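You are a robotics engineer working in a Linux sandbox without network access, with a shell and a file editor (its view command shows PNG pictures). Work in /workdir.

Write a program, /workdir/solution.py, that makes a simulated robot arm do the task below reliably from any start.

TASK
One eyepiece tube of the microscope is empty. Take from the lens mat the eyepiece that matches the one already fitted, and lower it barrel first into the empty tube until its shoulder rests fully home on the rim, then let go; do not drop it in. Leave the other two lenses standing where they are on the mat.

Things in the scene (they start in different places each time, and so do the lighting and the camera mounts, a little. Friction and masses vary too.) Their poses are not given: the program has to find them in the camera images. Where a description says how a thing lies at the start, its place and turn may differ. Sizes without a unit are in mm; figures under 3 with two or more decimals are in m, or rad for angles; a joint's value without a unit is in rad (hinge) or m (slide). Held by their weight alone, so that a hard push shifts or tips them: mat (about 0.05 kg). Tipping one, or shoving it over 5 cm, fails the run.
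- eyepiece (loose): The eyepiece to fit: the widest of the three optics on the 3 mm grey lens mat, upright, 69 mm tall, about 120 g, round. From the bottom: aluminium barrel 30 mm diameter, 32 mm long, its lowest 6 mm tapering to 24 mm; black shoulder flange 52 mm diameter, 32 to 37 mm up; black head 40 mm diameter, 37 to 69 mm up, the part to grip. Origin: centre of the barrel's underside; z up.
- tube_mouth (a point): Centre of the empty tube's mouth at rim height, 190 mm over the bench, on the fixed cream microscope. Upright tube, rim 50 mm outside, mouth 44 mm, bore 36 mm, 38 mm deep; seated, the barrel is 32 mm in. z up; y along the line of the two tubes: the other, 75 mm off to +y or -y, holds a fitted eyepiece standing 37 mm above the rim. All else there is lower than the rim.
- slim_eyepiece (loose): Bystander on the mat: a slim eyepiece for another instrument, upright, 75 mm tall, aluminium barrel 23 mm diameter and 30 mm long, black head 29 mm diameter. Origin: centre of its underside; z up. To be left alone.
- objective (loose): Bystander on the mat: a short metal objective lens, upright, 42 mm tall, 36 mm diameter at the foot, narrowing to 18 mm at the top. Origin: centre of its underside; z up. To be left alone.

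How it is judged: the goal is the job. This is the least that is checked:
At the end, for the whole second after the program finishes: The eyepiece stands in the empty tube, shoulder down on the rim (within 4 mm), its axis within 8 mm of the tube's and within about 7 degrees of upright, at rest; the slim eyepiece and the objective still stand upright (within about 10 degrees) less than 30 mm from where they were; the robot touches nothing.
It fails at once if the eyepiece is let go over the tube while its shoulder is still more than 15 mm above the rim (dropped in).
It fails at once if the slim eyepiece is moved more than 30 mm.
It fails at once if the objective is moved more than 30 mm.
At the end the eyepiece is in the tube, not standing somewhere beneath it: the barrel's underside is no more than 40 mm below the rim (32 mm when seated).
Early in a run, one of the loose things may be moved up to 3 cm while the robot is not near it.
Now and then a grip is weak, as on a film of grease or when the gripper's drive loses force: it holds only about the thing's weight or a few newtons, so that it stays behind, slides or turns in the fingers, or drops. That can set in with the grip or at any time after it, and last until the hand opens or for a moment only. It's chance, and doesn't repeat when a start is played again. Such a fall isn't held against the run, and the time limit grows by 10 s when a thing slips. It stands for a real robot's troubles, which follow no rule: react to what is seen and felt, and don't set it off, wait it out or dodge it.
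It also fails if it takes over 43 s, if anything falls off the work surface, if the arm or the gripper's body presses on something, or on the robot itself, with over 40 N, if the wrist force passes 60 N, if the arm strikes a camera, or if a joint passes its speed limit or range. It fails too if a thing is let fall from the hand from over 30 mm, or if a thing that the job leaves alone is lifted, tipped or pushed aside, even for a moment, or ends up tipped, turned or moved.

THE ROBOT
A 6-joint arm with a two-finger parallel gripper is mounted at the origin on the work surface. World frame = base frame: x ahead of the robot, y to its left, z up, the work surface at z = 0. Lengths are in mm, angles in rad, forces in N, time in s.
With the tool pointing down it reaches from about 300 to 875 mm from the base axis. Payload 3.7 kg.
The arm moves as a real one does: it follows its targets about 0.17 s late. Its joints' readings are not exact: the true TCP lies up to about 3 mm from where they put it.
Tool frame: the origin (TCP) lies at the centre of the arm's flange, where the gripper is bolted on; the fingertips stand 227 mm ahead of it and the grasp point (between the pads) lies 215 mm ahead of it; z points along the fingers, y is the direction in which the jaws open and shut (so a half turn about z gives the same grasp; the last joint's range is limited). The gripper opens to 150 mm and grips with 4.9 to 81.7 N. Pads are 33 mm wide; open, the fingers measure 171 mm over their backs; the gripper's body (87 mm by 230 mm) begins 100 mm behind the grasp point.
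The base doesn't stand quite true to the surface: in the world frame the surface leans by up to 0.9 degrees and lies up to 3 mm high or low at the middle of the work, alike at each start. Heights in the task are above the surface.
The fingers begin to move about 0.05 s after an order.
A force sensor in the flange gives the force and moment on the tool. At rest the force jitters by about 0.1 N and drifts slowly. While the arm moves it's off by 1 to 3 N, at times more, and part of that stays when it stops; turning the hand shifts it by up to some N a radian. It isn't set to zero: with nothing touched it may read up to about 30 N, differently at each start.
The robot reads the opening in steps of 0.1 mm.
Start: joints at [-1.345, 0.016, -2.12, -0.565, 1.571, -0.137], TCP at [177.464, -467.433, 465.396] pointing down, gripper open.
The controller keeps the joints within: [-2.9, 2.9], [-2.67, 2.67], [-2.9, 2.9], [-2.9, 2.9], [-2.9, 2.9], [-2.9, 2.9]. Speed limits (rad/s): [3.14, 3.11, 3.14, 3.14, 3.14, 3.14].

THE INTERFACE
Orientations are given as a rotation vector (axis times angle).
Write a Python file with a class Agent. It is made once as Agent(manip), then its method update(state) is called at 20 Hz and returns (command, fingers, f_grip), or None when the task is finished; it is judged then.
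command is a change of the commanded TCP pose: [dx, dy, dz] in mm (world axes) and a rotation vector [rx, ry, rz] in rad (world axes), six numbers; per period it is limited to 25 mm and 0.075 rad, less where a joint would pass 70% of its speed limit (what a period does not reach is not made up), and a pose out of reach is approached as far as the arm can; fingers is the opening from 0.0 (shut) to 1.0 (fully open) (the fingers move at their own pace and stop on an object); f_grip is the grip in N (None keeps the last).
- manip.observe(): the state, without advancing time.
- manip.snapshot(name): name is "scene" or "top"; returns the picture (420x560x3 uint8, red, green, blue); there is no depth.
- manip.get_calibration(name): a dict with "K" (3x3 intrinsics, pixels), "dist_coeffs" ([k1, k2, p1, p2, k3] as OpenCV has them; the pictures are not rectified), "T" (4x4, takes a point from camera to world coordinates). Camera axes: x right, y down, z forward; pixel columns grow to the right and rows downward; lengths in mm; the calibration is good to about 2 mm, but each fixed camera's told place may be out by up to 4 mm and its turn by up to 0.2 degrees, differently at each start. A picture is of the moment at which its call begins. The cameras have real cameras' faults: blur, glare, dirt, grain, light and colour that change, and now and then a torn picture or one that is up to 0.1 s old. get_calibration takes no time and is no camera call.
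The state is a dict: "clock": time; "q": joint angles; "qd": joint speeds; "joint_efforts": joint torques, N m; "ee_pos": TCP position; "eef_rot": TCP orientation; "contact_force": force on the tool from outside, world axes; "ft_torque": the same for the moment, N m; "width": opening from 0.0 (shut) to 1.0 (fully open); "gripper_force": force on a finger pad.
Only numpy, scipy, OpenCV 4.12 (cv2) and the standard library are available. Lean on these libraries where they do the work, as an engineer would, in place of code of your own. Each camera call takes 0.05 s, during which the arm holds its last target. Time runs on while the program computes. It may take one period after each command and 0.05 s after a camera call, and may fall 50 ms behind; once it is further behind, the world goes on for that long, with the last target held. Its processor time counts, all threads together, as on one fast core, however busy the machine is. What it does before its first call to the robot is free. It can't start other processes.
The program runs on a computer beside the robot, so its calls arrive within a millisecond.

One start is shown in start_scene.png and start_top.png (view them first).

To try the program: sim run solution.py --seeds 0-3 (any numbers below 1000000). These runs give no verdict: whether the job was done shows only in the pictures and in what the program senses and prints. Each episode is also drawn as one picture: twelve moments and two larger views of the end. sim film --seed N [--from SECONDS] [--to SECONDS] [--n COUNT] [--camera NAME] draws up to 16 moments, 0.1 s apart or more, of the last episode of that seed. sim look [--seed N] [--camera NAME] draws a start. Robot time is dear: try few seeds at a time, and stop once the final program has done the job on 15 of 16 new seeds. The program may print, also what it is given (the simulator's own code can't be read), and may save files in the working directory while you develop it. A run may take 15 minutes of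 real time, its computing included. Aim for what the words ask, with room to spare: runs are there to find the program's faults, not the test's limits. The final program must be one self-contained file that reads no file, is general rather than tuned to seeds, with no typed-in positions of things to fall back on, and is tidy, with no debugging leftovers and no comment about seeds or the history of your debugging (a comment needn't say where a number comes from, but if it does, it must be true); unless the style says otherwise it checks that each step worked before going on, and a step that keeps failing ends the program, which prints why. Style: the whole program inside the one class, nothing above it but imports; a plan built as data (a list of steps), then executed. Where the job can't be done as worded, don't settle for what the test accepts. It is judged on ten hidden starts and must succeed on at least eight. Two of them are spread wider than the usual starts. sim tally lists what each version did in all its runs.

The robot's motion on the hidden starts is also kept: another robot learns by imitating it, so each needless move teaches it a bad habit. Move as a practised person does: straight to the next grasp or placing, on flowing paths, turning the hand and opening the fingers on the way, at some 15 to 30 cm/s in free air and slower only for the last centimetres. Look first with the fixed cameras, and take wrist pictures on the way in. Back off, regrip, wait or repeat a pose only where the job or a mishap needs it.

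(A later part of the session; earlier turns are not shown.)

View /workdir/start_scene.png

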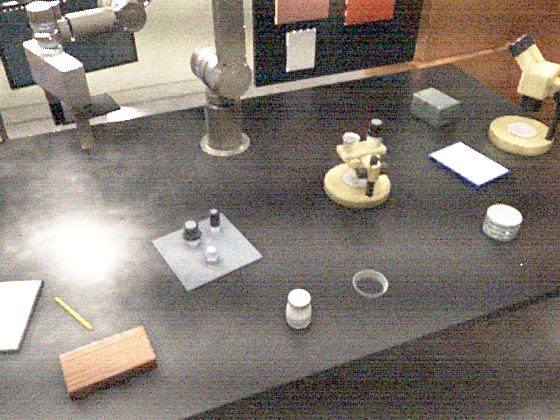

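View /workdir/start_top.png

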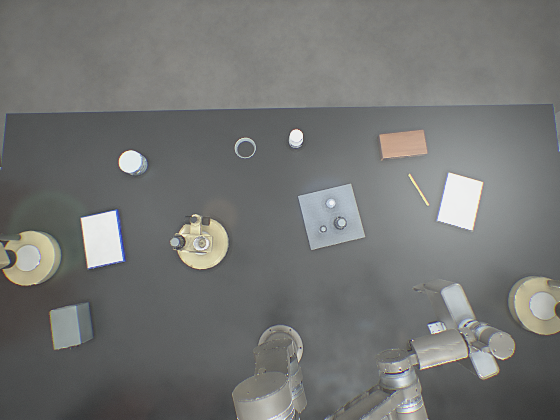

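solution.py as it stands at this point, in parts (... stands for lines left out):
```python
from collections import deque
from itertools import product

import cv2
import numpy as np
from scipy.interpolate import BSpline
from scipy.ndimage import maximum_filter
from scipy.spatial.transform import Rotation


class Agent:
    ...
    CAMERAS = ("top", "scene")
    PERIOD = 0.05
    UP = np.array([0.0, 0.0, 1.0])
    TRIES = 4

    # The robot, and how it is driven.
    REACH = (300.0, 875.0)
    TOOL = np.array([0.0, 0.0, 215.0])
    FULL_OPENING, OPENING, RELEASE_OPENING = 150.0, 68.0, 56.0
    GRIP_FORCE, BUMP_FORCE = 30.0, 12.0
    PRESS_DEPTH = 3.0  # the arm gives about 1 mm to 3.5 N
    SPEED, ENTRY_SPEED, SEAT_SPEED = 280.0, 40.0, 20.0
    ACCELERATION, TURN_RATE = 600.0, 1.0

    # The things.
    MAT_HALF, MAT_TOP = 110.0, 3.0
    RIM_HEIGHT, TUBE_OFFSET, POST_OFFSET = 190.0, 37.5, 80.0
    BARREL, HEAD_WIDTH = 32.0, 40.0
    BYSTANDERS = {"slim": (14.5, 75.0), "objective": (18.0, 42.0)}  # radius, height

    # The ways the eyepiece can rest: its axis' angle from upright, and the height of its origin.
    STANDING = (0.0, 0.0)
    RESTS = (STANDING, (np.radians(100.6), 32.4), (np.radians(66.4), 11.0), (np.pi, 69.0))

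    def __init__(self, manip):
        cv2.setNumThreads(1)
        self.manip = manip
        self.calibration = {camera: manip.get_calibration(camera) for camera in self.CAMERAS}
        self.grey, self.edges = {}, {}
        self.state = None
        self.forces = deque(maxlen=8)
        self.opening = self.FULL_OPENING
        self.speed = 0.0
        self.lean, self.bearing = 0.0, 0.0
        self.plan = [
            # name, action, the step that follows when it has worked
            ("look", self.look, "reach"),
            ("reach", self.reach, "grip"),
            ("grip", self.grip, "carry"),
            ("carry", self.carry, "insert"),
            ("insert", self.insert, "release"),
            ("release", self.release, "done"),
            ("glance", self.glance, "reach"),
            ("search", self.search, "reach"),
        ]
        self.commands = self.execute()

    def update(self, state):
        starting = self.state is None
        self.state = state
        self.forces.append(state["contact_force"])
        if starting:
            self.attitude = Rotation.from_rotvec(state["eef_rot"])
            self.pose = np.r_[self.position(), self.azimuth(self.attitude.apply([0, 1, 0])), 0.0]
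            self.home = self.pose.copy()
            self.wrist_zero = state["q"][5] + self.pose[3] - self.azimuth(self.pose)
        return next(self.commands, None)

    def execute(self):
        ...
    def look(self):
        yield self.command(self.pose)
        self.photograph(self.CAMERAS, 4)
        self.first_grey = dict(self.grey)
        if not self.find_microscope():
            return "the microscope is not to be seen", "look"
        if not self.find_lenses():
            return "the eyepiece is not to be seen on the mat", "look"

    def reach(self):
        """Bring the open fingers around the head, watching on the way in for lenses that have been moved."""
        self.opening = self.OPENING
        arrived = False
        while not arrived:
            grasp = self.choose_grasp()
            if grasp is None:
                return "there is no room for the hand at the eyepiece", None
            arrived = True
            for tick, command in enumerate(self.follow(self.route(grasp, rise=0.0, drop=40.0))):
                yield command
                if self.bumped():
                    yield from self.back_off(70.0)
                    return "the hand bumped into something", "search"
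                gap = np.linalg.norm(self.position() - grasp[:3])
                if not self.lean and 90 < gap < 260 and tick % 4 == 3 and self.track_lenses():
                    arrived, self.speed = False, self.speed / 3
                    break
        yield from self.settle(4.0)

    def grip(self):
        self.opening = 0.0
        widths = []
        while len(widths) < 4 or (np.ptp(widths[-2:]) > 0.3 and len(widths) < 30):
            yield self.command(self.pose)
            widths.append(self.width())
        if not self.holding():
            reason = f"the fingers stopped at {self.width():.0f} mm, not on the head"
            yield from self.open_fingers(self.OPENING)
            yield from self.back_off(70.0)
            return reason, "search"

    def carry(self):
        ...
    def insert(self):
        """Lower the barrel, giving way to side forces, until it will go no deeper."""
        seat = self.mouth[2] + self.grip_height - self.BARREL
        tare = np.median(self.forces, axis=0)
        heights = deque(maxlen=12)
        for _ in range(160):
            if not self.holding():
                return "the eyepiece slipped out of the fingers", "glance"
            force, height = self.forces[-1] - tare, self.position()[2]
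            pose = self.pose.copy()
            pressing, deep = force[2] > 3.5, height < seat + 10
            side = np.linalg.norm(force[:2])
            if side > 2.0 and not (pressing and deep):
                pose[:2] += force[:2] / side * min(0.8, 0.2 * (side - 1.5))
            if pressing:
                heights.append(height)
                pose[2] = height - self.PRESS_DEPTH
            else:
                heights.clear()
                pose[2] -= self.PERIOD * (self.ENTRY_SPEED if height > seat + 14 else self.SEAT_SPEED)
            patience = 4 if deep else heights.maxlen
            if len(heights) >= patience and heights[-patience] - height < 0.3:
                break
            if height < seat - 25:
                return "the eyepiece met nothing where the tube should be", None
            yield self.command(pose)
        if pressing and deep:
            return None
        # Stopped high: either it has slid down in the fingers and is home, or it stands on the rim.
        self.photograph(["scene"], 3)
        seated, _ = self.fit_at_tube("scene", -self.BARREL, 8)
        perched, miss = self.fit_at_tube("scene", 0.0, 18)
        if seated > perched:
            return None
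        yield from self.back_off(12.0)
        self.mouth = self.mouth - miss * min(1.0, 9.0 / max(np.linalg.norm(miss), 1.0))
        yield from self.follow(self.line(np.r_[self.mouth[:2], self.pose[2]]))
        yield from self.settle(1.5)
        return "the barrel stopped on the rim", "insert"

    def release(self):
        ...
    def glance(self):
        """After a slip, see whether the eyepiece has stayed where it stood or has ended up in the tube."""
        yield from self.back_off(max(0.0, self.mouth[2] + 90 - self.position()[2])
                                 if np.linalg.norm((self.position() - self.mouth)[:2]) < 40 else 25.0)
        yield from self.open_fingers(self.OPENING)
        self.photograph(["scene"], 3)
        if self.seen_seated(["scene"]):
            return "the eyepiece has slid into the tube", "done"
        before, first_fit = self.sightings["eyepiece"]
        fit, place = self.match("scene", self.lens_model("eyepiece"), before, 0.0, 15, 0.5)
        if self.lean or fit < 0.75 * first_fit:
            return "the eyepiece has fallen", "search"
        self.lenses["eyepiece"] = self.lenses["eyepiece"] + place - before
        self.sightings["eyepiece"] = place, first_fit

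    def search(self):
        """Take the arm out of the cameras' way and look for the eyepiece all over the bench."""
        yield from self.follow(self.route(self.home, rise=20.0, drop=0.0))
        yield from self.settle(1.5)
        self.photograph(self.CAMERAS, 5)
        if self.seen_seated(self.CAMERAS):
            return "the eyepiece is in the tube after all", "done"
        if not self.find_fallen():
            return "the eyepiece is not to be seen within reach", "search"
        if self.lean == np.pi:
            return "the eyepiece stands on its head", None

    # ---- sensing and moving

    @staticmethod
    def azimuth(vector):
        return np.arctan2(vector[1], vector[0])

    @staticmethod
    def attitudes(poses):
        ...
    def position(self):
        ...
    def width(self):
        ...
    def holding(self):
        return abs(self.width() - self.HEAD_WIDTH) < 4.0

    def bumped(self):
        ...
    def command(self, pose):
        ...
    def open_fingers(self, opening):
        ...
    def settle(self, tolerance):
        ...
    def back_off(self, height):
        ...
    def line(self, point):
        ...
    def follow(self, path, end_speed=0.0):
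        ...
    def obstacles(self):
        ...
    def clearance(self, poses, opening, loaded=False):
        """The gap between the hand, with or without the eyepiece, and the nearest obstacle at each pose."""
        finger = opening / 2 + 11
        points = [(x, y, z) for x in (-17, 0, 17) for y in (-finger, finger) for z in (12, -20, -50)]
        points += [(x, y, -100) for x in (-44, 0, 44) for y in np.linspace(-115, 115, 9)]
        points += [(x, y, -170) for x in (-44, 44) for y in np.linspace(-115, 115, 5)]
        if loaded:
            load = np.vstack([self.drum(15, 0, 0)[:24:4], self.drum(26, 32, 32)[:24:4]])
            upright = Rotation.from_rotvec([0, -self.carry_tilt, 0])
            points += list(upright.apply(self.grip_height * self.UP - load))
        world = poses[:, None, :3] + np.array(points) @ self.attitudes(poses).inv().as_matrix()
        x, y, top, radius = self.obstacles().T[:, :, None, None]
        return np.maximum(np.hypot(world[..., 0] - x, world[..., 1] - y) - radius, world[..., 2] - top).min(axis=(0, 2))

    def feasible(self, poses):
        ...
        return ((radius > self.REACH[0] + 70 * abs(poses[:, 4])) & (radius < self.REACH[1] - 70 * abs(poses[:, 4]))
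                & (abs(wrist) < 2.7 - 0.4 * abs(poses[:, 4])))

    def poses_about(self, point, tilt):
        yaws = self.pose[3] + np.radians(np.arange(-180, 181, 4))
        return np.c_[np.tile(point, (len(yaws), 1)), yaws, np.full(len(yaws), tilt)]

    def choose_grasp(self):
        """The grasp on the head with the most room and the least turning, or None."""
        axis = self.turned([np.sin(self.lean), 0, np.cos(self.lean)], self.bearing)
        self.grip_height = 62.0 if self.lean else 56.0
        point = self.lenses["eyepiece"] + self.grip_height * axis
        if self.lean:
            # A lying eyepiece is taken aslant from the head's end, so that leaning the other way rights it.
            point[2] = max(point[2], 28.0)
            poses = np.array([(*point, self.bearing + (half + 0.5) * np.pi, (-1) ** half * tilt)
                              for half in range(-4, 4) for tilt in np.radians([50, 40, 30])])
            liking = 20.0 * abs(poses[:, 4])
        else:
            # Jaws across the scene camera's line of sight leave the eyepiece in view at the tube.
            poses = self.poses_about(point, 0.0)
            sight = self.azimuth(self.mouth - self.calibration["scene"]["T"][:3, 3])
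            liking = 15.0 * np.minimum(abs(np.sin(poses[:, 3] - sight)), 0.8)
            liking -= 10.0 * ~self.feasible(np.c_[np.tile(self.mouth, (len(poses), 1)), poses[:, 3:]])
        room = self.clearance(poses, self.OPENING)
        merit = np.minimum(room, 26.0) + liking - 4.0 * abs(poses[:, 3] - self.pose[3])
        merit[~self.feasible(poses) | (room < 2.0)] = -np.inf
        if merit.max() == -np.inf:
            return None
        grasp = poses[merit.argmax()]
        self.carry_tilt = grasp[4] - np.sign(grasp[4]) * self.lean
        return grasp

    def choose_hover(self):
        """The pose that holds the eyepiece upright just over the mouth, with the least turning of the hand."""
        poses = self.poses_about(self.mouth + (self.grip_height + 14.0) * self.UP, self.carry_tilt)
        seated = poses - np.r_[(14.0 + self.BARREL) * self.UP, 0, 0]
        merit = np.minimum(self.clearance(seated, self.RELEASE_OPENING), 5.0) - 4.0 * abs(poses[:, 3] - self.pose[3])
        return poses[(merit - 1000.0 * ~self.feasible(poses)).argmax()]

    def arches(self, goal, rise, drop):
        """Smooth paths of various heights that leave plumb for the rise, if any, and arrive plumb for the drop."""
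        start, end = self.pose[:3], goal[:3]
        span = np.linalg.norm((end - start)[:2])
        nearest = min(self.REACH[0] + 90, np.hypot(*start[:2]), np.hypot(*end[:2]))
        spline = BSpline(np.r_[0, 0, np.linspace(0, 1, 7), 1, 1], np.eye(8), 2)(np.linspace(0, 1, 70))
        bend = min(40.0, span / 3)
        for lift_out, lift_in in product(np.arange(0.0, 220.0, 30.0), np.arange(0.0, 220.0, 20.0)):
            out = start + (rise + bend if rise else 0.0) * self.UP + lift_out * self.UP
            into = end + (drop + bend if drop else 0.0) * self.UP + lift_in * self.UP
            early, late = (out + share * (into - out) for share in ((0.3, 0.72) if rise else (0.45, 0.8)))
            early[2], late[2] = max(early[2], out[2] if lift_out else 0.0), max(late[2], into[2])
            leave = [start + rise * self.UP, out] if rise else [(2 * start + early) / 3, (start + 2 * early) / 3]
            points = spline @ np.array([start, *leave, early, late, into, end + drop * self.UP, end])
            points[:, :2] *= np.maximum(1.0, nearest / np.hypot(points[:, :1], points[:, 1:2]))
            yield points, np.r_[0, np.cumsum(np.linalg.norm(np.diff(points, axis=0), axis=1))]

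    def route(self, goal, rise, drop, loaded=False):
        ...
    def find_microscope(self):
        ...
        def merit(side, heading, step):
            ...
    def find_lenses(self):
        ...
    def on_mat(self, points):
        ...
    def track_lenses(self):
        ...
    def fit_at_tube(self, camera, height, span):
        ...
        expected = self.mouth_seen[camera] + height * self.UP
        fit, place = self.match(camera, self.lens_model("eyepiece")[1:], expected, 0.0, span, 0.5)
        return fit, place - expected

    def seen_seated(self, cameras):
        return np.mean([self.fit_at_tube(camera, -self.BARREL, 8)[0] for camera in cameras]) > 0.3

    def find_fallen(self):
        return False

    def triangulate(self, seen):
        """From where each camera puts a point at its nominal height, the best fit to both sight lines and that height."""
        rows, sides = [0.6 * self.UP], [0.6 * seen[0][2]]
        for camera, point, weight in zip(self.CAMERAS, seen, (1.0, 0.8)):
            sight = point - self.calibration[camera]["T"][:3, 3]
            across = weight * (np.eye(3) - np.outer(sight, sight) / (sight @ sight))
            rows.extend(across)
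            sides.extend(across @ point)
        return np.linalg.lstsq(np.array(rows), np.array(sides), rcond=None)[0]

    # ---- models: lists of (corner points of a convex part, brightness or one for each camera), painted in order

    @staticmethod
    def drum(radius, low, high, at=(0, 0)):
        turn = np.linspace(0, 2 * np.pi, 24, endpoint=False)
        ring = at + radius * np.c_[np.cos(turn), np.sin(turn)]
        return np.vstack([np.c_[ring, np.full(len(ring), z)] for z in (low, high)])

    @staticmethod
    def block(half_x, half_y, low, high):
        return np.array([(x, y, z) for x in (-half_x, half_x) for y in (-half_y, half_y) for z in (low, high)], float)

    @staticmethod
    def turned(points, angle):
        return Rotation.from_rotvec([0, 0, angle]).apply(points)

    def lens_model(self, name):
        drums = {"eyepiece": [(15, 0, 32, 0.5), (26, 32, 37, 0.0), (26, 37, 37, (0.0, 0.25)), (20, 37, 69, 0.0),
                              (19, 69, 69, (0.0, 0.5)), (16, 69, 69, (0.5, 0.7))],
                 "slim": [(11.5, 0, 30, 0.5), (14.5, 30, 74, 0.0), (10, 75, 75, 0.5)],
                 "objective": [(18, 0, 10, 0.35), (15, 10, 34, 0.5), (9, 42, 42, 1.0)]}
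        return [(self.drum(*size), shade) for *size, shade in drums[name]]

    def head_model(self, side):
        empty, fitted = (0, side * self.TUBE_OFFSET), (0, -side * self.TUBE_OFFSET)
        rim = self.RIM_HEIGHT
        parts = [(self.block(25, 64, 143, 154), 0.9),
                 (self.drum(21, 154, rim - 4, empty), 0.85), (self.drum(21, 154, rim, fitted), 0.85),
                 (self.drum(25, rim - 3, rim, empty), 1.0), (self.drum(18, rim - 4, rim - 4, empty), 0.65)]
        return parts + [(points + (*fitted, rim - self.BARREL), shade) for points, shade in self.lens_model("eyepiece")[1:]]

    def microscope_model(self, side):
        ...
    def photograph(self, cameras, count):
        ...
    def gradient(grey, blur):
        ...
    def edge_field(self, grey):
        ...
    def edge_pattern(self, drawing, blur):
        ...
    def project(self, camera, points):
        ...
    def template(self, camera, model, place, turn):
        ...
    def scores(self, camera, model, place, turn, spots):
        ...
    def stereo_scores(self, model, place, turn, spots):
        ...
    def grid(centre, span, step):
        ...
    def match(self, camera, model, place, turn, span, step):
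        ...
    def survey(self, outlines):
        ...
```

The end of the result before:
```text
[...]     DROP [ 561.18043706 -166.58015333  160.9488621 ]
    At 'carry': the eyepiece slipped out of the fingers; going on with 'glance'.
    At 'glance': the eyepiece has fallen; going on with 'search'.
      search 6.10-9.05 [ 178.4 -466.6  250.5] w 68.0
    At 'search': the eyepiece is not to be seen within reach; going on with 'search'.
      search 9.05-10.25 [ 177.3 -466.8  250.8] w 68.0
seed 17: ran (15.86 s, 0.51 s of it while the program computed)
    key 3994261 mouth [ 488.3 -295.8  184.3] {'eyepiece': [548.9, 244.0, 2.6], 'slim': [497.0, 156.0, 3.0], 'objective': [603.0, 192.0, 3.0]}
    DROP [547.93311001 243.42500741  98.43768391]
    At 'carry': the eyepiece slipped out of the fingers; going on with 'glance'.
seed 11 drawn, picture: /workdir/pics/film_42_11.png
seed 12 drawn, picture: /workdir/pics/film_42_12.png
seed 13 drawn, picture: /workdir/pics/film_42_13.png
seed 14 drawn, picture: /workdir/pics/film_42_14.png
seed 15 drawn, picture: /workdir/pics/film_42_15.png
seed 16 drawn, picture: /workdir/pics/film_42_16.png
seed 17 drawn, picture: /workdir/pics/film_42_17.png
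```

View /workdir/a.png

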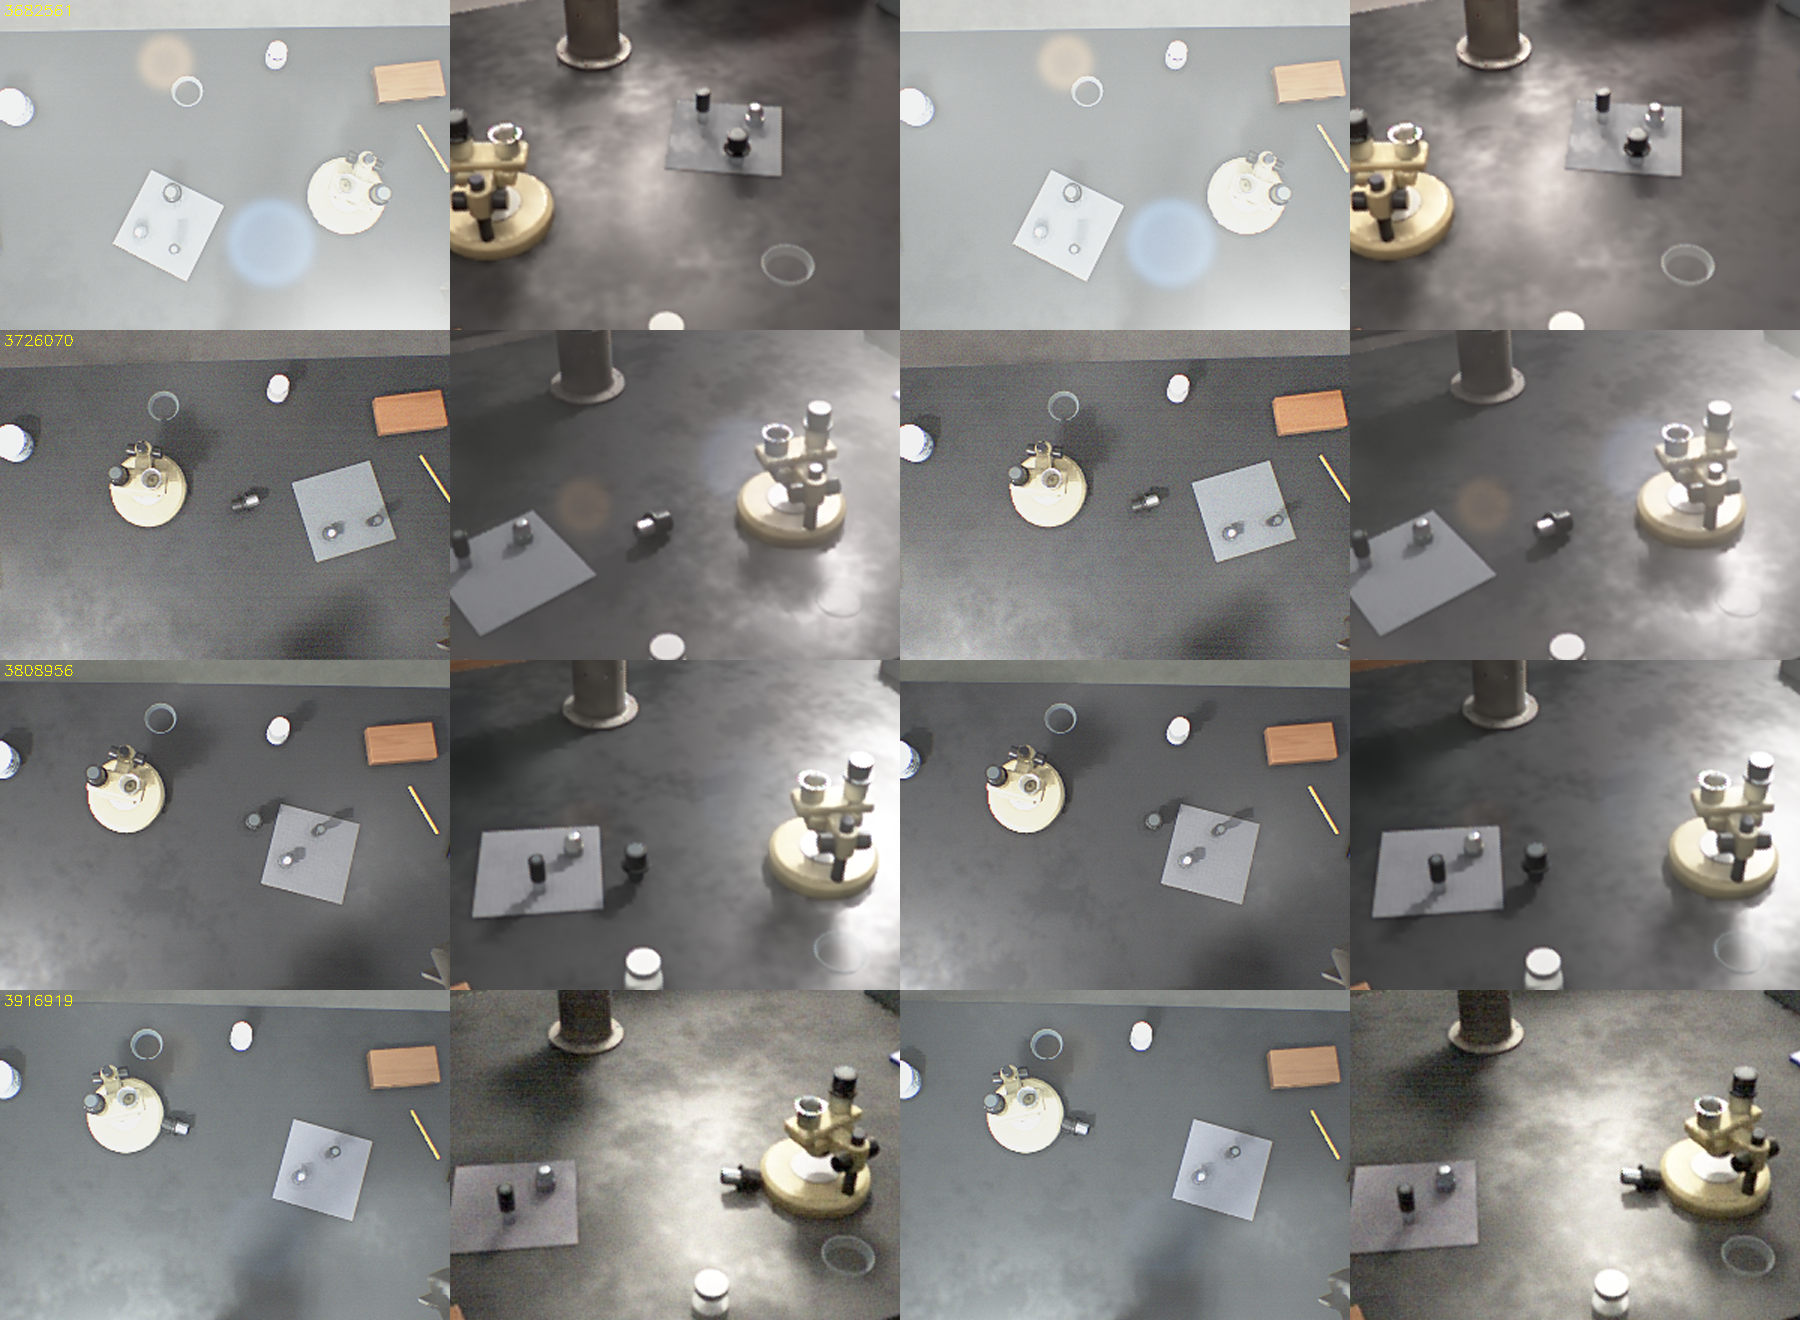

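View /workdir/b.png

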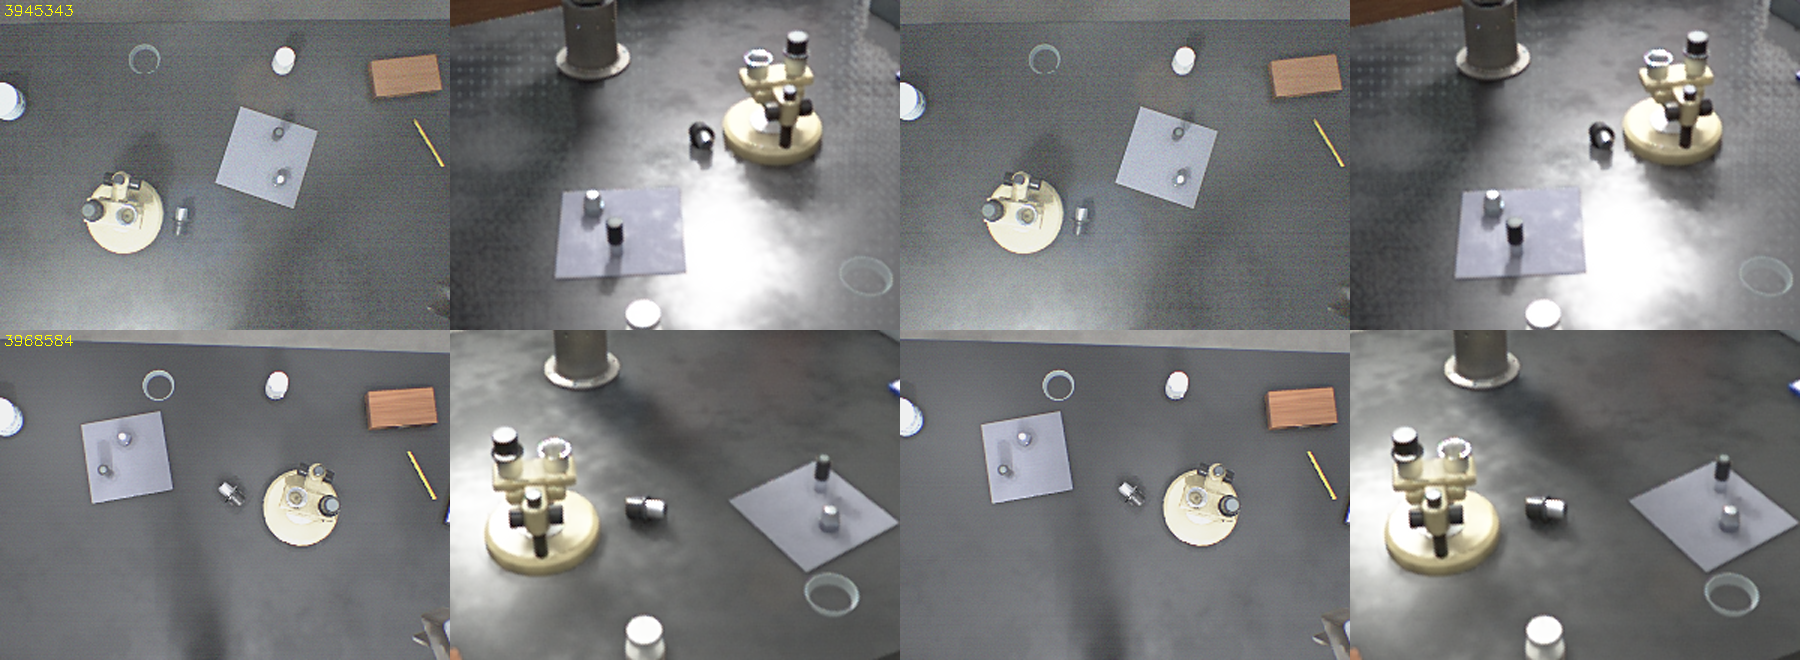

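```bash
cd /workdir; python - <<'E'
s=open('solution.py').read()
s=s.replace('''    def find_fallen(self):
        return False
''','''    def find_fallen(self):
        """Try every way of resting at the eyepiece's last place and wherever both pictures have changed most."""
        spots = self.bench_spots()
        change = np.prod([self.sample(camera, self.edges[camera] - self.first_edges[camera], spots + 30 * self.UP)
                          for camera in self.CAMERAS], axis=0)
        places = [self.lenses["eyepiece"]]
        for _ in range(3):
            change[np.linalg.norm(spots - places[-1], axis=1) < 45] = 0.0
            places.append(spots[change.argmax()])

        def attempt(place, lean, bearing, span):
            place = np.r_[place[:2], self.MAT_TOP * self.on_mat(place)]
            nearby = self.grid(place, span, 3.0)
            fit = self.stereo_scores(self.resting_model(place, lean, bearing), place, 0.0, nearby)
            return fit.max(), nearby[fit.argmax()], lean, bearing

        ways = [(0.0, 0.0), (np.pi, 0.0), *product(self.LYING, np.radians(np.arange(0, 360, 15)))]
        fit, place, lean, bearing = max((attempt(place, *way, 45) for place in places for way in ways), key=itemgetter(0))
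        if lean in self.LYING:
            ways = product(self.LYING, bearing + np.radians(np.arange(-12, 13, 3)))
            fit, place, lean, bearing = max((attempt(place, *way, 15) for way in ways), key=itemgetter(0))
        if fit < 0.6:
            return False
        model = self.resting_model(place, lean, bearing)
        (_, above), (fit, aslant) = (self.match(camera, model, place, 0.0, span, 0.5)
                                     for camera, span in zip(self.CAMERAS, (6, 16)))
        self.lenses["eyepiece"], self.sightings["eyepiece"] = self.triangulate((above, aslant)), (aslant, fit)
        self.lean, self.bearing = lean, bearing
        return True

    def bench_spots(self):
        spots = self.grid(np.zeros(3), self.REACH[1], 12.5)
        radius = np.linalg.norm(spots, axis=1)
        return spots[(spots[:, 0] > 150) & (radius > self.REACH[0]) & (radius < self.REACH[1])]

    def sample(self, camera, edges, points):
        """How strong the edges are around each point's place in the picture."""
        strength = cv2.GaussianBlur(np.sum(edges ** 2, axis=2), (0, 0), 5.0)
        return cv2.remap(strength, np.float32(self.project(camera, points))[None], None, cv2.INTER_LINEAR)[0]
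''')
s=s.replace('''    def head_model(''','''    def resting_model(self, place, lean, bearing):
        """The eyepiece in any way of resting, its origin on the bench under the flange's centre."""
        parts = self.lens_model("eyepiece")
        if not lean:
            return parts
        parts = [(parts[0][0], 0.9), parts[1], parts[3], parts[5]]
        tip = Rotation.from_euler("yz", [lean, bearing])
        parts = [(tip.apply(points - self.FLANGE * self.UP) + self.flange_height(lean) * self.UP, shade)
                 for points, shade in parts]
        return parts[::-1] if lean > np.pi / 2 else parts

    def flange_height(self, lean):
        return 25.5 if lean in self.LYING else self.FLANGE

    def head_model(''')
s=s.replace('''    # The ways the eyepiece can rest: its axis' angle from upright, and the height of its origin.
    STANDING = (0.0, 0.0)
    RESTS = (STANDING, (np.radians(100.6), 32.4), (np.radians(66.4), 11.0), (np.pi, 69.0))
''','''    LYING = (np.radians(100.6), np.radians(66.4))  # the axis' lean when resting on flange and head, or flange and barrel
''').replace("42.0)}  # radius, height\n\n","42.0)}  # radius, height\n")
s=s.replace("BARREL, HEAD_WIDTH = 32.0, 40.0","BARREL, FLANGE, BARREL_WIDTH, HEAD_WIDTH = 32.0, 34.5, 30.0, 40.0")
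s=s.replace("self.first_grey = dict(self.grey)","self.first_edges = dict(self.edges)").replace("from itertools import product\n","from itertools import product\nfrom operator import itemgetter\n")
open('solution.py','w').write(s)
E
cat > t7.py <<'E'
import pickle,glob,cv2,numpy as np,time
from solution import Agent
np.set_printoptions(precision=2,suppress=True,linewidth=220)
class M:
    def __init__(s,r): s.r=r; s.t=0.05; s.i={}
    def get_calibration(s,c): return s.r['cal'][c]
    def snapshot(s,c):
        P=[p[3] for p in s.r['pics'] if abs(p[0]-s.t)<.01 and p[2]==c]; s.i[c]=s.i.get(c,-1)+1; return P[s.i[c]%len(P)]
cols=[]
for f in sorted(glob.glob('drops/*')):
    r=pickle.load(open(f,'rb')); T=sorted({p[0] for p in r['pics'] if p[1]=='search'})
    if not T: continue
    m=M(r); a=Agent(m); st=r['log'][0][1]; a.update(st); a.update(st); m.t=T[0]; a.photograph(a.CAMERAS,5)
    sc=[]; o=a.stereo_scores
    def ss(*x): v=o(*x); sc.append(v.max()); return v
    a.stereo_scores=ss
    t=time.time(); ok=a.find_fallen(); print(f,ok,a.lenses['eyepiece'],np.degrees([a.lean,a.bearing]),'%.2fs'%(time.time()-t))
    S=np.array(sc[:200]).reshape(4,50); print(np.c_[S[:,:2],S[:,2:26].max(1),S[:,26:].max(1)].ravel(), np.array(sc[200:]))
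    col=[]
    for c in a.CAMERAS:
        p=a.lenses['eyepiece'] if c=='top' else a.sightings['eyepiece'][0]
        u=a.project(c,p+[0,0,25])[0]; im=cv2.cvtColor(cv2.resize(cv2.getRectSubPix(a.grey[c],(41,41),tuple(u)),None,fx=7,fy=7,interpolation=cv2.INTER_CUBIC),cv2.COLOR_GRAY2BGR); raw=im.copy()
        for pts,_ in a.resting_model(p,a.lean,a.bearing): cv2.polylines(im,[cv2.convexHull(np.int32((a.project(c,pts+p)-u)*7+143.5))],True,(0,0,255))
        col+=[raw,im]
    cols.append(np.vstack(col))
cv2.imwrite('a.png',np.clip(np.hstack(cols),0,255).astype('uint8'))
E
python t7.py
```

View /workdir/a.png

```text
drops/3682561.pkl True [475.86 137.21   4.03] [0. 0.] 0.51s
[1.25 0.8  0.65 0.68 1.26 0.81 0.63 0.68 1.26 0.81 0.65 0.71 0.75 0.48 0.57 0.62] []
drops/3726070.pkl True [546.35 -66.65  -4.57] [180.   0.] 0.53s
[0.22 0.24 0.29 0.33 0.54 0.85 0.84 0.71 0.56 0.84 0.83 0.7  0.52 0.42 0.56 0.6 ] []
drops/3808956.pkl True [560.14 -94.31  -4.27] [0. 0.] 0.52s
[0.52 0.51 0.61 0.52 0.93 0.87 0.54 0.76 0.51 0.32 0.65 0.6  0.53 0.53 0.66 0.62] []
drops/3916919.pkl True [594.12  95.25  -1.19] [180.   0.] 0.52s
[0.15 0.27 0.47 0.51 0.66 0.9  0.85 0.79 0.67 0.89 0.85 0.79 0.68 0.89 0.87 0.78] []
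drops/3945343.pkl True [416.82 100.66   1.86] [180.   0.] 0.51s
[0.26 0.24 0.32 0.33 0.69 0.98 0.94 0.76 0.69 0.99 0.93 0.79 0.73 0.98 0.83 0.75] []
drops/3968584.pkl True [538.8  -47.17  -0.39] [100.6 258. ] 0.54s
[0.24 0.35 0.42 0.36 0.64 0.95 0.97 0.75 0.57 0.94 0.98 0.71 0.63 0.93 0.97 0.68] [0.78 0.81 0.88 0.93 0.96 0.99 0.99 0.98 0.96 0.6  0.63 0.65 0.68 0.69 0.7  0.71 0.7  0.68]
```

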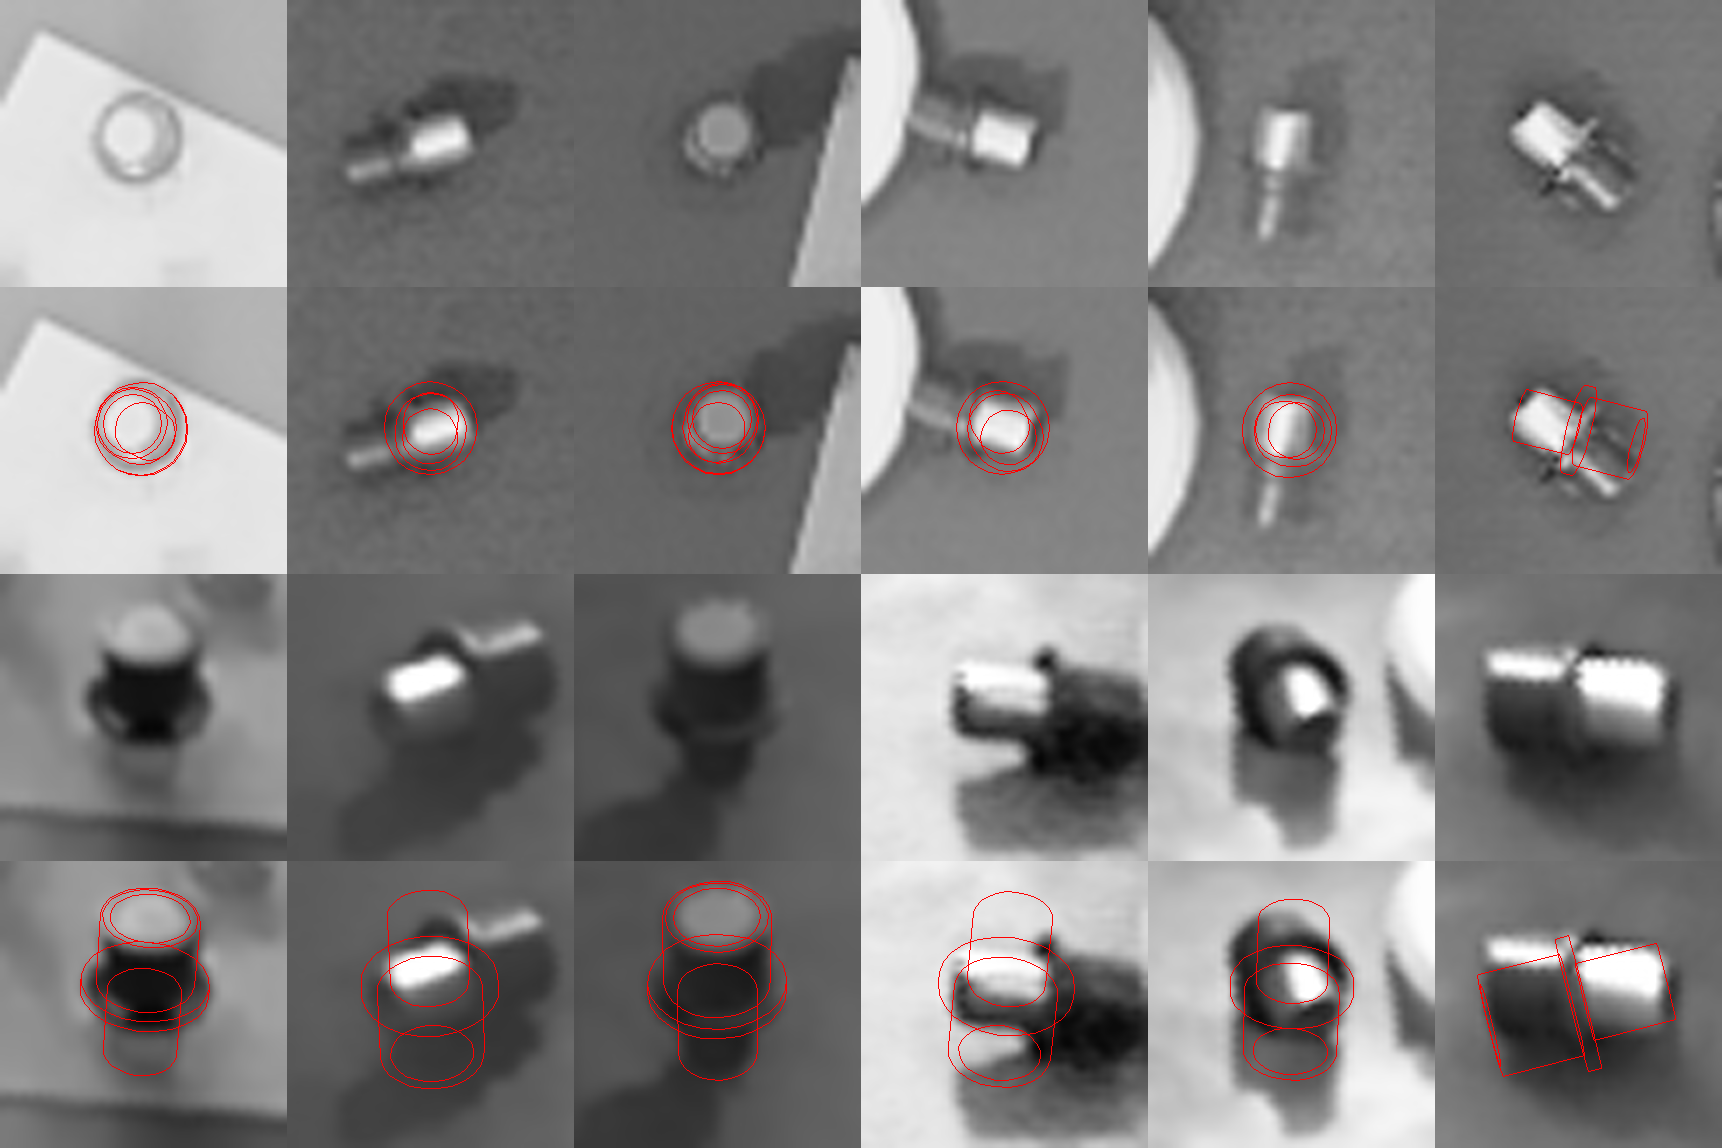

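```bash
cd /workdir; python - <<'E'
s=open('solution.py').read()
a=s.index("    def resting_model"); b=s.index("    def head_model(")
s=s[:a]+'''    def resting_model(self, lean, bearing):
        """The eyepiece standing or lying, its origin on the bench under the flange's centre."""
        if not lean:
            return self.lens_model("eyepiece")
        head = [(self.drum(20, 37, 69), (0.3, 0.15)), (self.drum(4.5, 39, 68, (-16, 0)), 0.75)]
        barrel = [(self.drum(15, 2, 32), (0.75, 0.4)), (self.drum(9, 2, 31, (-6, 0)), 1.0)]
        flange = [(self.drum(26, 32, 37), (0.3, 0.1))]
        head_away = np.cos(bearing - self.azimuth(self.calibration["scene"]["T"][:3, 3] - self.mat)) < 0
        tip = Rotation.from_euler("yz", [lean, bearing])
        return [(tip.apply(points - self.FLANGE * self.UP) + self.LYING_HEIGHT * self.UP, shade)
                for points, shade in (head + flange + barrel if head_away else barrel + flange + head)]

'''+s[b:]
s=s.replace("resting_model(place, ","resting_model(").replace("(0.0, 0.0), (np.pi, 0.0), *","(0.0, 0.0), *").replace("if lean in self.LYING:","if lean:").replace("axis=1) < 45] = 0.0","axis=1) < 55] = 0.0")
s=s.replace('''        if self.lean == np.pi:
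            return "the eyepiece stands on its head", None
''','')
s=s.replace("    LYING = (np","    LYING_HEIGHT = 25.5  # of the flange's centre\n    LYING = (np")
open('solution.py','w').write(s)
E
sed -i 's/resting_model(p,/resting_model(/; s/sc\[:200\]).reshape(4,50)/sc[:196]).reshape(4,49)/; s/S\[:,:2\],S\[:,2:26\].max(1),S\[:,26:\]/S[:,:1],S[:,1:25].max(1),S[:,25:]/; s/sc\[200:\]/sc[196:]/' t7.py; python t7.py
```

View /workdir/a.png

```text
drops/3682561.pkl True [475.45 137.29   3.84] [0. 0.] 0.56s
[1.25 0.54 0.63 1.23 0.52 0.54 1.27 0.52 0.6  0.58 0.61 0.57] []
drops/3726070.pkl True [540.95 -51.35  -2.01] [100.6 108. ] 0.63s
[0.22 0.28 0.33 0.54 1.23 0.93 0.56 1.06 0.92 0.2  0.26 0.27] [0.9  1.02 1.11 1.18 1.23 1.25 1.23 1.19 1.11 0.83 0.83 0.83 0.86 0.89 0.92 0.93 0.93 0.92]
drops/3808956.pkl True [560.14 -94.31  -4.27] [0. 0.] 0.61s
[0.52 0.5  0.46 0.93 0.57 0.64 0.47 0.56 0.53 0.91 0.54 0.64] []
drops/3916919.pkl True [597.65 112.59   1.57] [100.6  84. ] 0.61s
[0.15 0.52 0.47 0.66 0.92 0.88 0.67 0.89 0.86 0.61 0.9  0.85] [0.87 0.88 0.98 0.96 0.94 0.89 0.83 0.78 0.72 0.76 0.77 0.82 0.8  0.77 0.73 0.73 0.7  0.66]
drops/3945343.pkl True [400.52 106.07   1.76] [100.6 171. ] 0.66s
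[0.26 0.37 0.35 0.69 1.25 1.   0.45 1.28 1.03 0.43 0.46 0.52] [0.93 1.01 1.11 1.18 1.25 1.28 1.28 1.25 1.18 0.7  0.68 0.74 0.8  0.85 0.89 0.92 0.93 0.92]
drops/3968584.pkl True [530.27 -40.67  -1.13] [100.6 228. ] 0.64s
[0.24 0.39 0.37 0.64 1.36 0.88 0.33 1.35 0.89 0.63 0.92 0.86] [1.02 1.12 1.23 1.3  1.34 1.35 1.34 1.29 1.11 0.82 0.83 0.86 0.88 0.88 0.87 0.87 0.84 0.73]
```

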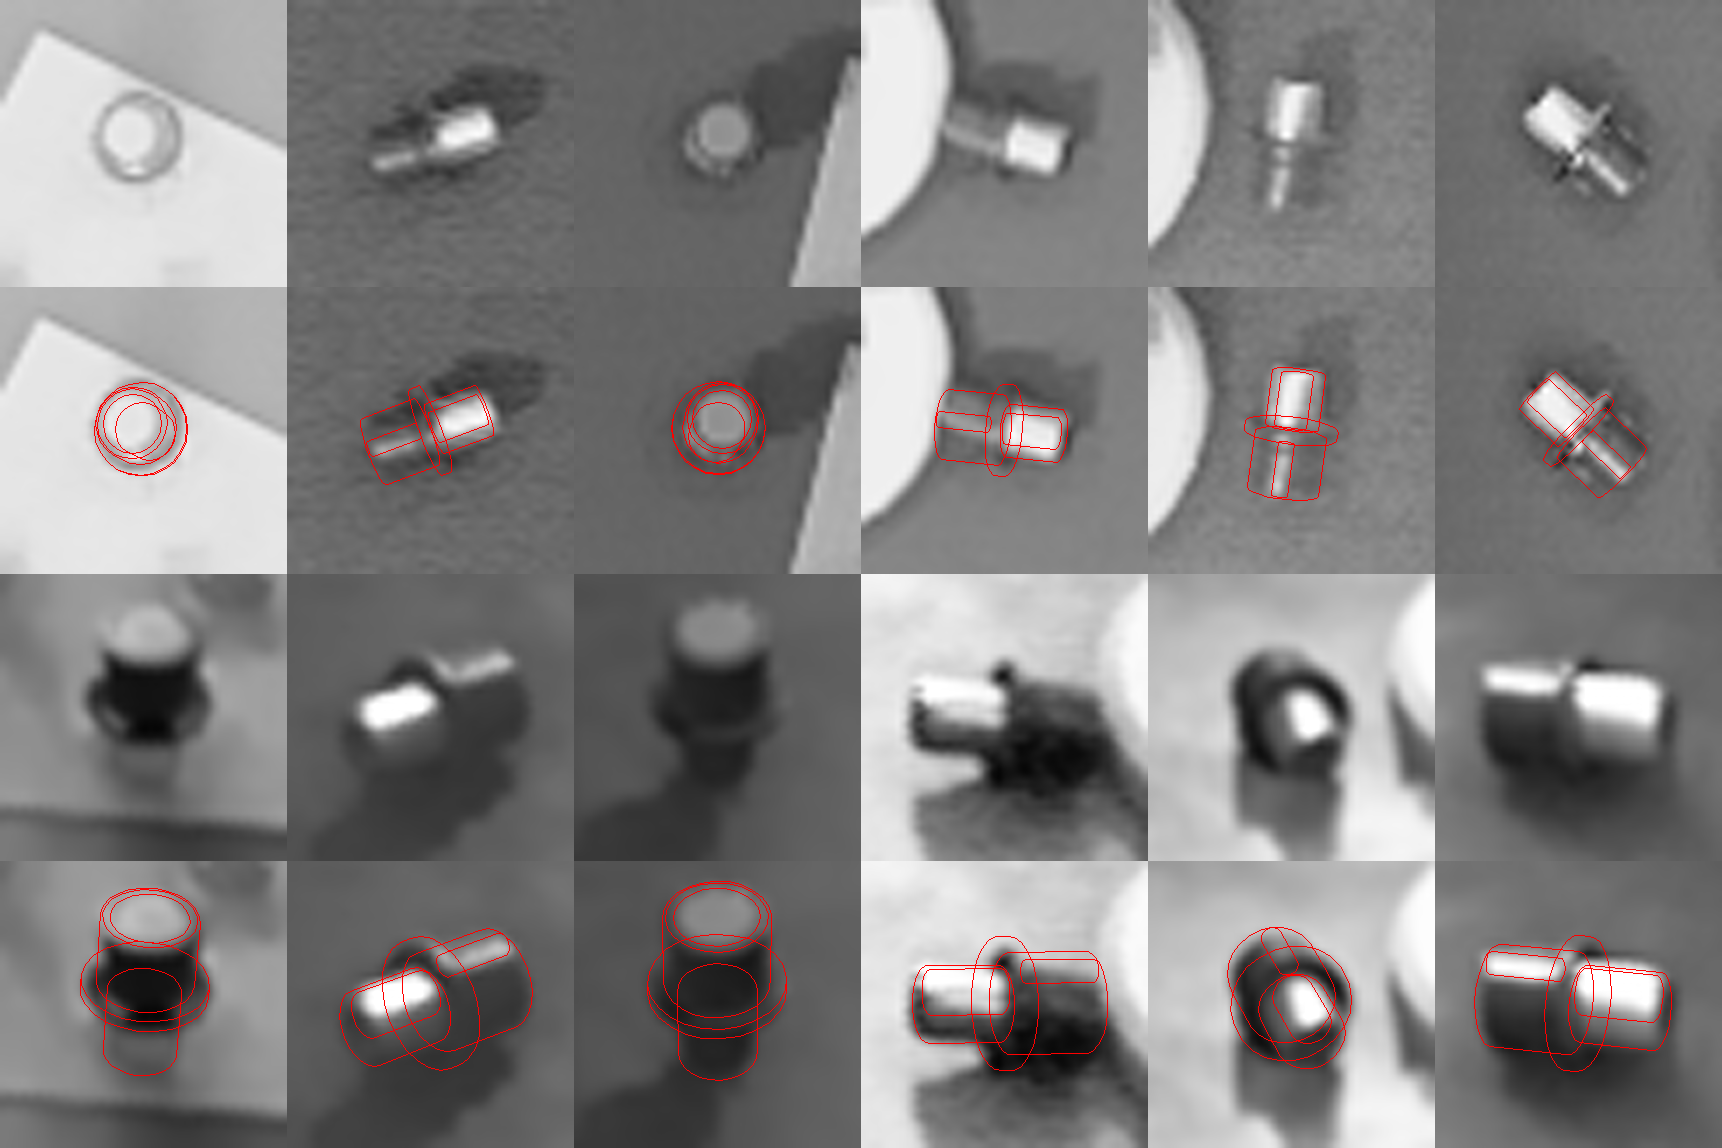

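```bash
cd /workdir; python - <<'E'
s=open('solution.py').read()
def rep(a,b,n=1):
    global s
    assert a in s,a
    s=s.replace(a,b)
def between(a,b,new):
    global s
    i=s.index(a); j=s.index(b,i); s=s[:i]+new+s[j:]
between("        self.plan = [","        self.commands",'''        self.plan = [
            # name, action, the step that follows when it has worked
            ("look", self.look, "reach"),
            ("reach", partial(self.reach, self.fitting_grasp, "reach in"), "grip"),
            ("grip", self.grip, "carry"),
            ("carry", self.carry, "insert"),
            ("insert", self.insert, "release"),
            ("release", self.release, "done"),
            # only after a mishap
            ("glance", self.glance, "reach"),
            ("search", self.search, "reach"),
            ("reach in", partial(self.reach, self.shifting_grasp, None), "pick out"),
            ("pick out", self.grip, "lay down"),
            ("lay down", self.lay_down, "reach"),
        ]
''')
rep("from itertools","from functools import partial\nfrom itertools")
rep("def reach(self):","def reach(self, choose_grasp, fallback):")
rep("around the head, watching","around the eyepiece, watching")
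rep("self.choose_grasp()","choose_grasp()")
rep('"there is no room for the hand at the eyepiece", None','"there is no room for the hand at the eyepiece", fallback')
rep("not on the head\"","not {self.grip_width:.0f} mm\"")
rep("abs(self.width() - self.HEAD_WIDTH)","abs(self.width() - self.grip_width)")
rep("seat = self.mouth[2] + self.grip_height - self.BARREL","seat = self.mouth[2] - self.BARREL - self.attitude.apply(self.held)[2]")
between("        self.mouth = self.mouth - miss","        yield from self.settle(1.5)",'''        miss *= min(1.0, 10.0 / max(np.linalg.norm(miss), 1.0))
        yield from self.follow(self.line(self.pose[:3] - miss))
''')
rep("before, 0.0, 15, 0.5)","before, 0.0, 22, 0.5)")
rep('''    # ---- sensing and moving
''','''    def lay_down(self):
        """Move a lying eyepiece to where it can be taken by the head."""
        choice = self.choose_bed()
        if choice is None:
            return "there is no free place to lay the eyepiece", None
        pose, place, bearing = choice
        for command in self.follow(self.route(pose, rise=15.0, drop=15.0, loaded=True)):
            yield command
            if not self.holding():
                return "the eyepiece slipped out of the fingers", "search"
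        yield from self.settle(1.5)
        yield from self.open_fingers(self.OPENING)
        yield from self.back_off(50.0)
        self.lenses["eyepiece"], self.bearing = place, bearing

    # ---- sensing and moving
''')
rep("list(upright.apply(self.grip_height * self.UP - load))","list(self.held - upright.apply(load))")
between("    def choose_grasp(","    def arches(",'''    def fitting_grasp(self):
        """A grasp on the head from which the eyepiece can go into the tube, or None."""
        place = self.lenses["eyepiece"]
        if self.lean:
            return self.adopt(*self.righting_poses(place, self.bearing), self.HEAD_WIDTH)
        poses = self.poses_about(place + self.GRIP_HEIGHT * self.UP, 0.0)
        # Jaws across the scene camera's line of sight leave the eyepiece in view at the tube.
        sight = self.azimuth(self.mouth - self.calibration["scene"]["T"][:3, 3])
        liking = 15.0 * np.minimum(abs(np.sin(poses[:, 3] - sight)), 0.8)
        liking -= 10.0 * ~self.feasible(np.c_[np.tile(self.mouth, (len(poses), 1)), poses[:, 3:]])
        return self.adopt(poses, liking, self.HEAD_WIDTH)

    def shifting_grasp(self):
        """Any grasp on a lying eyepiece, by the barrel or by the head, or None."""
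        if not self.lean:
            return None
        for height, width in ((9.0, self.BARREL_WIDTH), (60.0, self.HEAD_WIDTH)):
            poses = self.lying_poses(self.lenses["eyepiece"], self.bearing, height, (0, -20, 20))
            grasp = self.adopt(poses, -10.0 * abs(poses[:, 4]), width)
            if grasp is not None:
                return grasp
        return None

    def righting_poses(self, place, bearing):
        """A lying eyepiece is taken aslant from the head's end, so that leaning the other way rights it."""
        poses = self.lying_poses(place, bearing, 64.0, (50, 42))
        return poses, 20.0 * abs(poses[:, 4])

    def lying_poses(self, place, bearing, height, tilts):
        """Poses across a lying eyepiece, at a height along its axis, leaning towards its head by the tilts (degrees)."""
        point = place + self.LYING_HEIGHT * self.UP + (height - self.FLANGE) * self.axis(bearing)
        point[2] = max(point[2], place[2] + 28.0)
        return np.array([(*point, bearing + (half + 0.5) * np.pi, (-1) ** half * tilt)
                         for half in range(-5, 4) for tilt in np.radians(tilts)])

    def axis(self, bearing):
        return self.turned([np.sin(self.lean), 0, np.cos(self.lean)], bearing)

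    def merits(self, poses, liking):
        """Rate grasp poses by their room and by how little the hand must turn; impossible ones get minus infinity."""
        room = self.clearance(poses, self.OPENING)
        merit = np.minimum(room, 26.0) + liking - 4.0 * abs(poses[:, 3] - self.pose[3])
        return np.where(self.feasible(poses) & (room > (8.0 if self.lean else 2.0)), merit, -np.inf)

    def adopt(self, poses, liking, width):
        """Pick the best of the grasp poses, if any will do, and note how the eyepiece will sit in the hand."""
        merit = self.merits(poses, liking)
        if merit.max() == -np.inf:
            return None
        grasp, axis = poses[merit.argmax()], self.axis(self.bearing)
        to_hand = self.attitudes(grasp).inv()
        underside = self.lenses["eyepiece"] + (self.LYING_HEIGHT * self.UP - self.FLANGE * axis if self.lean else 0.0)
        x, _, z = to_hand.apply(-axis)
        self.held, self.carry_tilt, self.grip_width = to_hand.apply(underside - grasp[:3]), -np.arctan2(x, z), width
        return grasp

    def choose_hover(self):
        """The pose that holds the eyepiece upright just over the mouth, with the least turning of the hand."""
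        poses = self.poses_about(self.mouth + self.HOVER * self.UP, self.carry_tilt)
        poses[:, :3] -= self.attitudes(poses).apply(self.held)
        seated = poses - np.r_[(self.HOVER + self.BARREL) * self.UP, 0, 0]
        merit = np.minimum(self.clearance(seated, self.RELEASE_OPENING), 5.0) - 4.0 * abs(poses[:, 3] - self.pose[3])
        return poses[(merit - 1000.0 * ~self.feasible(poses)).argmax()]

    def choose_bed(self):
        """Bare bench nearby on which to lay the held eyepiece: the hand's pose, the place and the bearing, or None."""
        here = self.lenses["eyepiece"]
        spots = self.grid(here - self.MAT_TOP * self.on_mat(here) * self.UP, 180, 45.0)
        spots = spots[~self.on_mat(spots) & (np.linalg.norm(spots - self.microscope, axis=1) > 170)]
        clutter = self.sample("top", self.first_edges["top"], spots)
        best_merit, best = -np.inf, None
        for place, turn in product(spots[clutter <= np.percentile(clutter, 60)], np.radians(np.arange(-150, 181, 30))):
            pose = np.r_[place + self.turned(self.pose[:3] - here, turn), self.pose[3] + turn, self.pose[4]]
            merit = self.merits(*self.righting_poses(place, self.bearing + turn)).max() + self.merits(pose[None], 0.0)[0]
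            merit -= 0.05 * np.linalg.norm(place - here)
            if merit > best_merit:
                best_merit, best = merit, (pose, place, self.bearing + turn)
        return best

''')
rep("    SPEED, ENTRY","    GRIP_HEIGHT, HOVER = 56.0, 14.0\n    SPEED, ENTRY")
open('solution.py','w').write(s)
E
cat >> t7.py <<'E'
print()
for f in sorted(glob.glob('drops/*')):
    r=pickle.load(open(f,'rb')); T=sorted({p[0] for p in r['pics'] if p[1]=='search'})
    if not T: continue
    m=M(r); a=Agent(m); st=r['log'][0][1]; a.update(st); a.update(st); m.t=T[0]; a.photograph(a.CAMERAS,5); a.find_fallen()
    g=a.fitting_grasp(); print(f,a.microscope,a.lenses['eyepiece'],round(np.degrees(a.bearing)),'fit',g)
    if g is None:
        g=a.shifting_grasp(); print('  shift',g,a.grip_width)
        if g is None: continue
        a.pose=g; t=time.time(); p,a.lenses['eyepiece'],a.bearing=a.choose_bed(); print('  bed',p,a.lenses['eyepiece'],np.degrees(a.bearing),time.time()-t); a.pose=p; g=a.fitting_grasp(); print('  fit',g)
    a.pose=g; h=a.choose_hover(); print('  held',a.held,np.degrees(a.carry_tilt),'hover',h-np.r_[a.mouth,0,0], a.route(h,15,10,True)[:,2].max())
E
python t7.py | sed -n '/^$/,$p'
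```

```text

drops/3682561.pkl [ 467.69 -320.27   -2.26] [475.45 137.29   3.84] 0 fit [475.45 137.29  59.84  -2.29   0.  ]
  held [ 0. -0. 56.] -0.0 hover [ 0.    0.   70.   -2.29 -0.  ] 307.73939760362657
drops/3726070.pkl [585.6  205.33   0.24] [540.95 -51.35  -2.01] 108 fit None
  shift [548.7  -75.18  28.18  -2.83   0.  ] 30.0
  bed [ 593.7  -120.18   28.18   -2.83    0.  ] [585.95 -96.35  -2.01] 108.00000000000001 0.2371537685394287
  fit [576.99 -68.77  25.99  -2.83   0.87]
  held [43.38  0.   45.72] -50.599999999999994 hover [ 2.41 -7.41 76.54 -2.83 -0.88] 316.7847267491039
drops/3808956.pkl [631.21 239.34  -1.25] [560.14 -94.31  -4.27] 0 fit [560.14 -94.31  51.73  -2.78   0.  ]
  held [ 0. -0. 56.] -0.0 hover [ 0.    0.   70.   -2.78 -0.  ] 308.7473625759428
drops/3916919.pkl [629.3  243.9    2.71] [597.65 112.59   1.57] 84 fit None
  shift [595.03  87.66  31.76  -3.25   0.  ] 30.0
  bed [595.03 -92.34  31.76  -3.25   0.  ] [597.65 -67.41   1.57] 84.0 0.19441771507263184
  fit [600.68 -38.58  29.57  -3.25   0.87]
  held [43.38  0.   45.72] -50.59999999999999 hover [-0.81 -7.75 76.54 -3.25 -0.88] 319.2539685969482
drops/3945343.pkl [416.62 250.73   1.81] [400.52 106.07   1.76] 171 fit None
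  shift None 40.0
drops/3968584.pkl [ 501.16 -229.65   -1.1 ] [530.27 -40.67  -1.13] 228 fit None
  shift [547.04 -22.04  29.06  -3.87  -0.  ] 30.0
  bed [682.04  67.96  29.06  -3.87  -0.  ] [665.27  49.33  -1.13] 228.0 0.20380878448486328
  fit [645.87  27.78  26.87  -3.87  -0.87]
  held [-43.38  -0.    45.72] 50.59999999999999 hover [ 5.21  5.79 76.54 -3.87  0.88] 315.4421651104501
```

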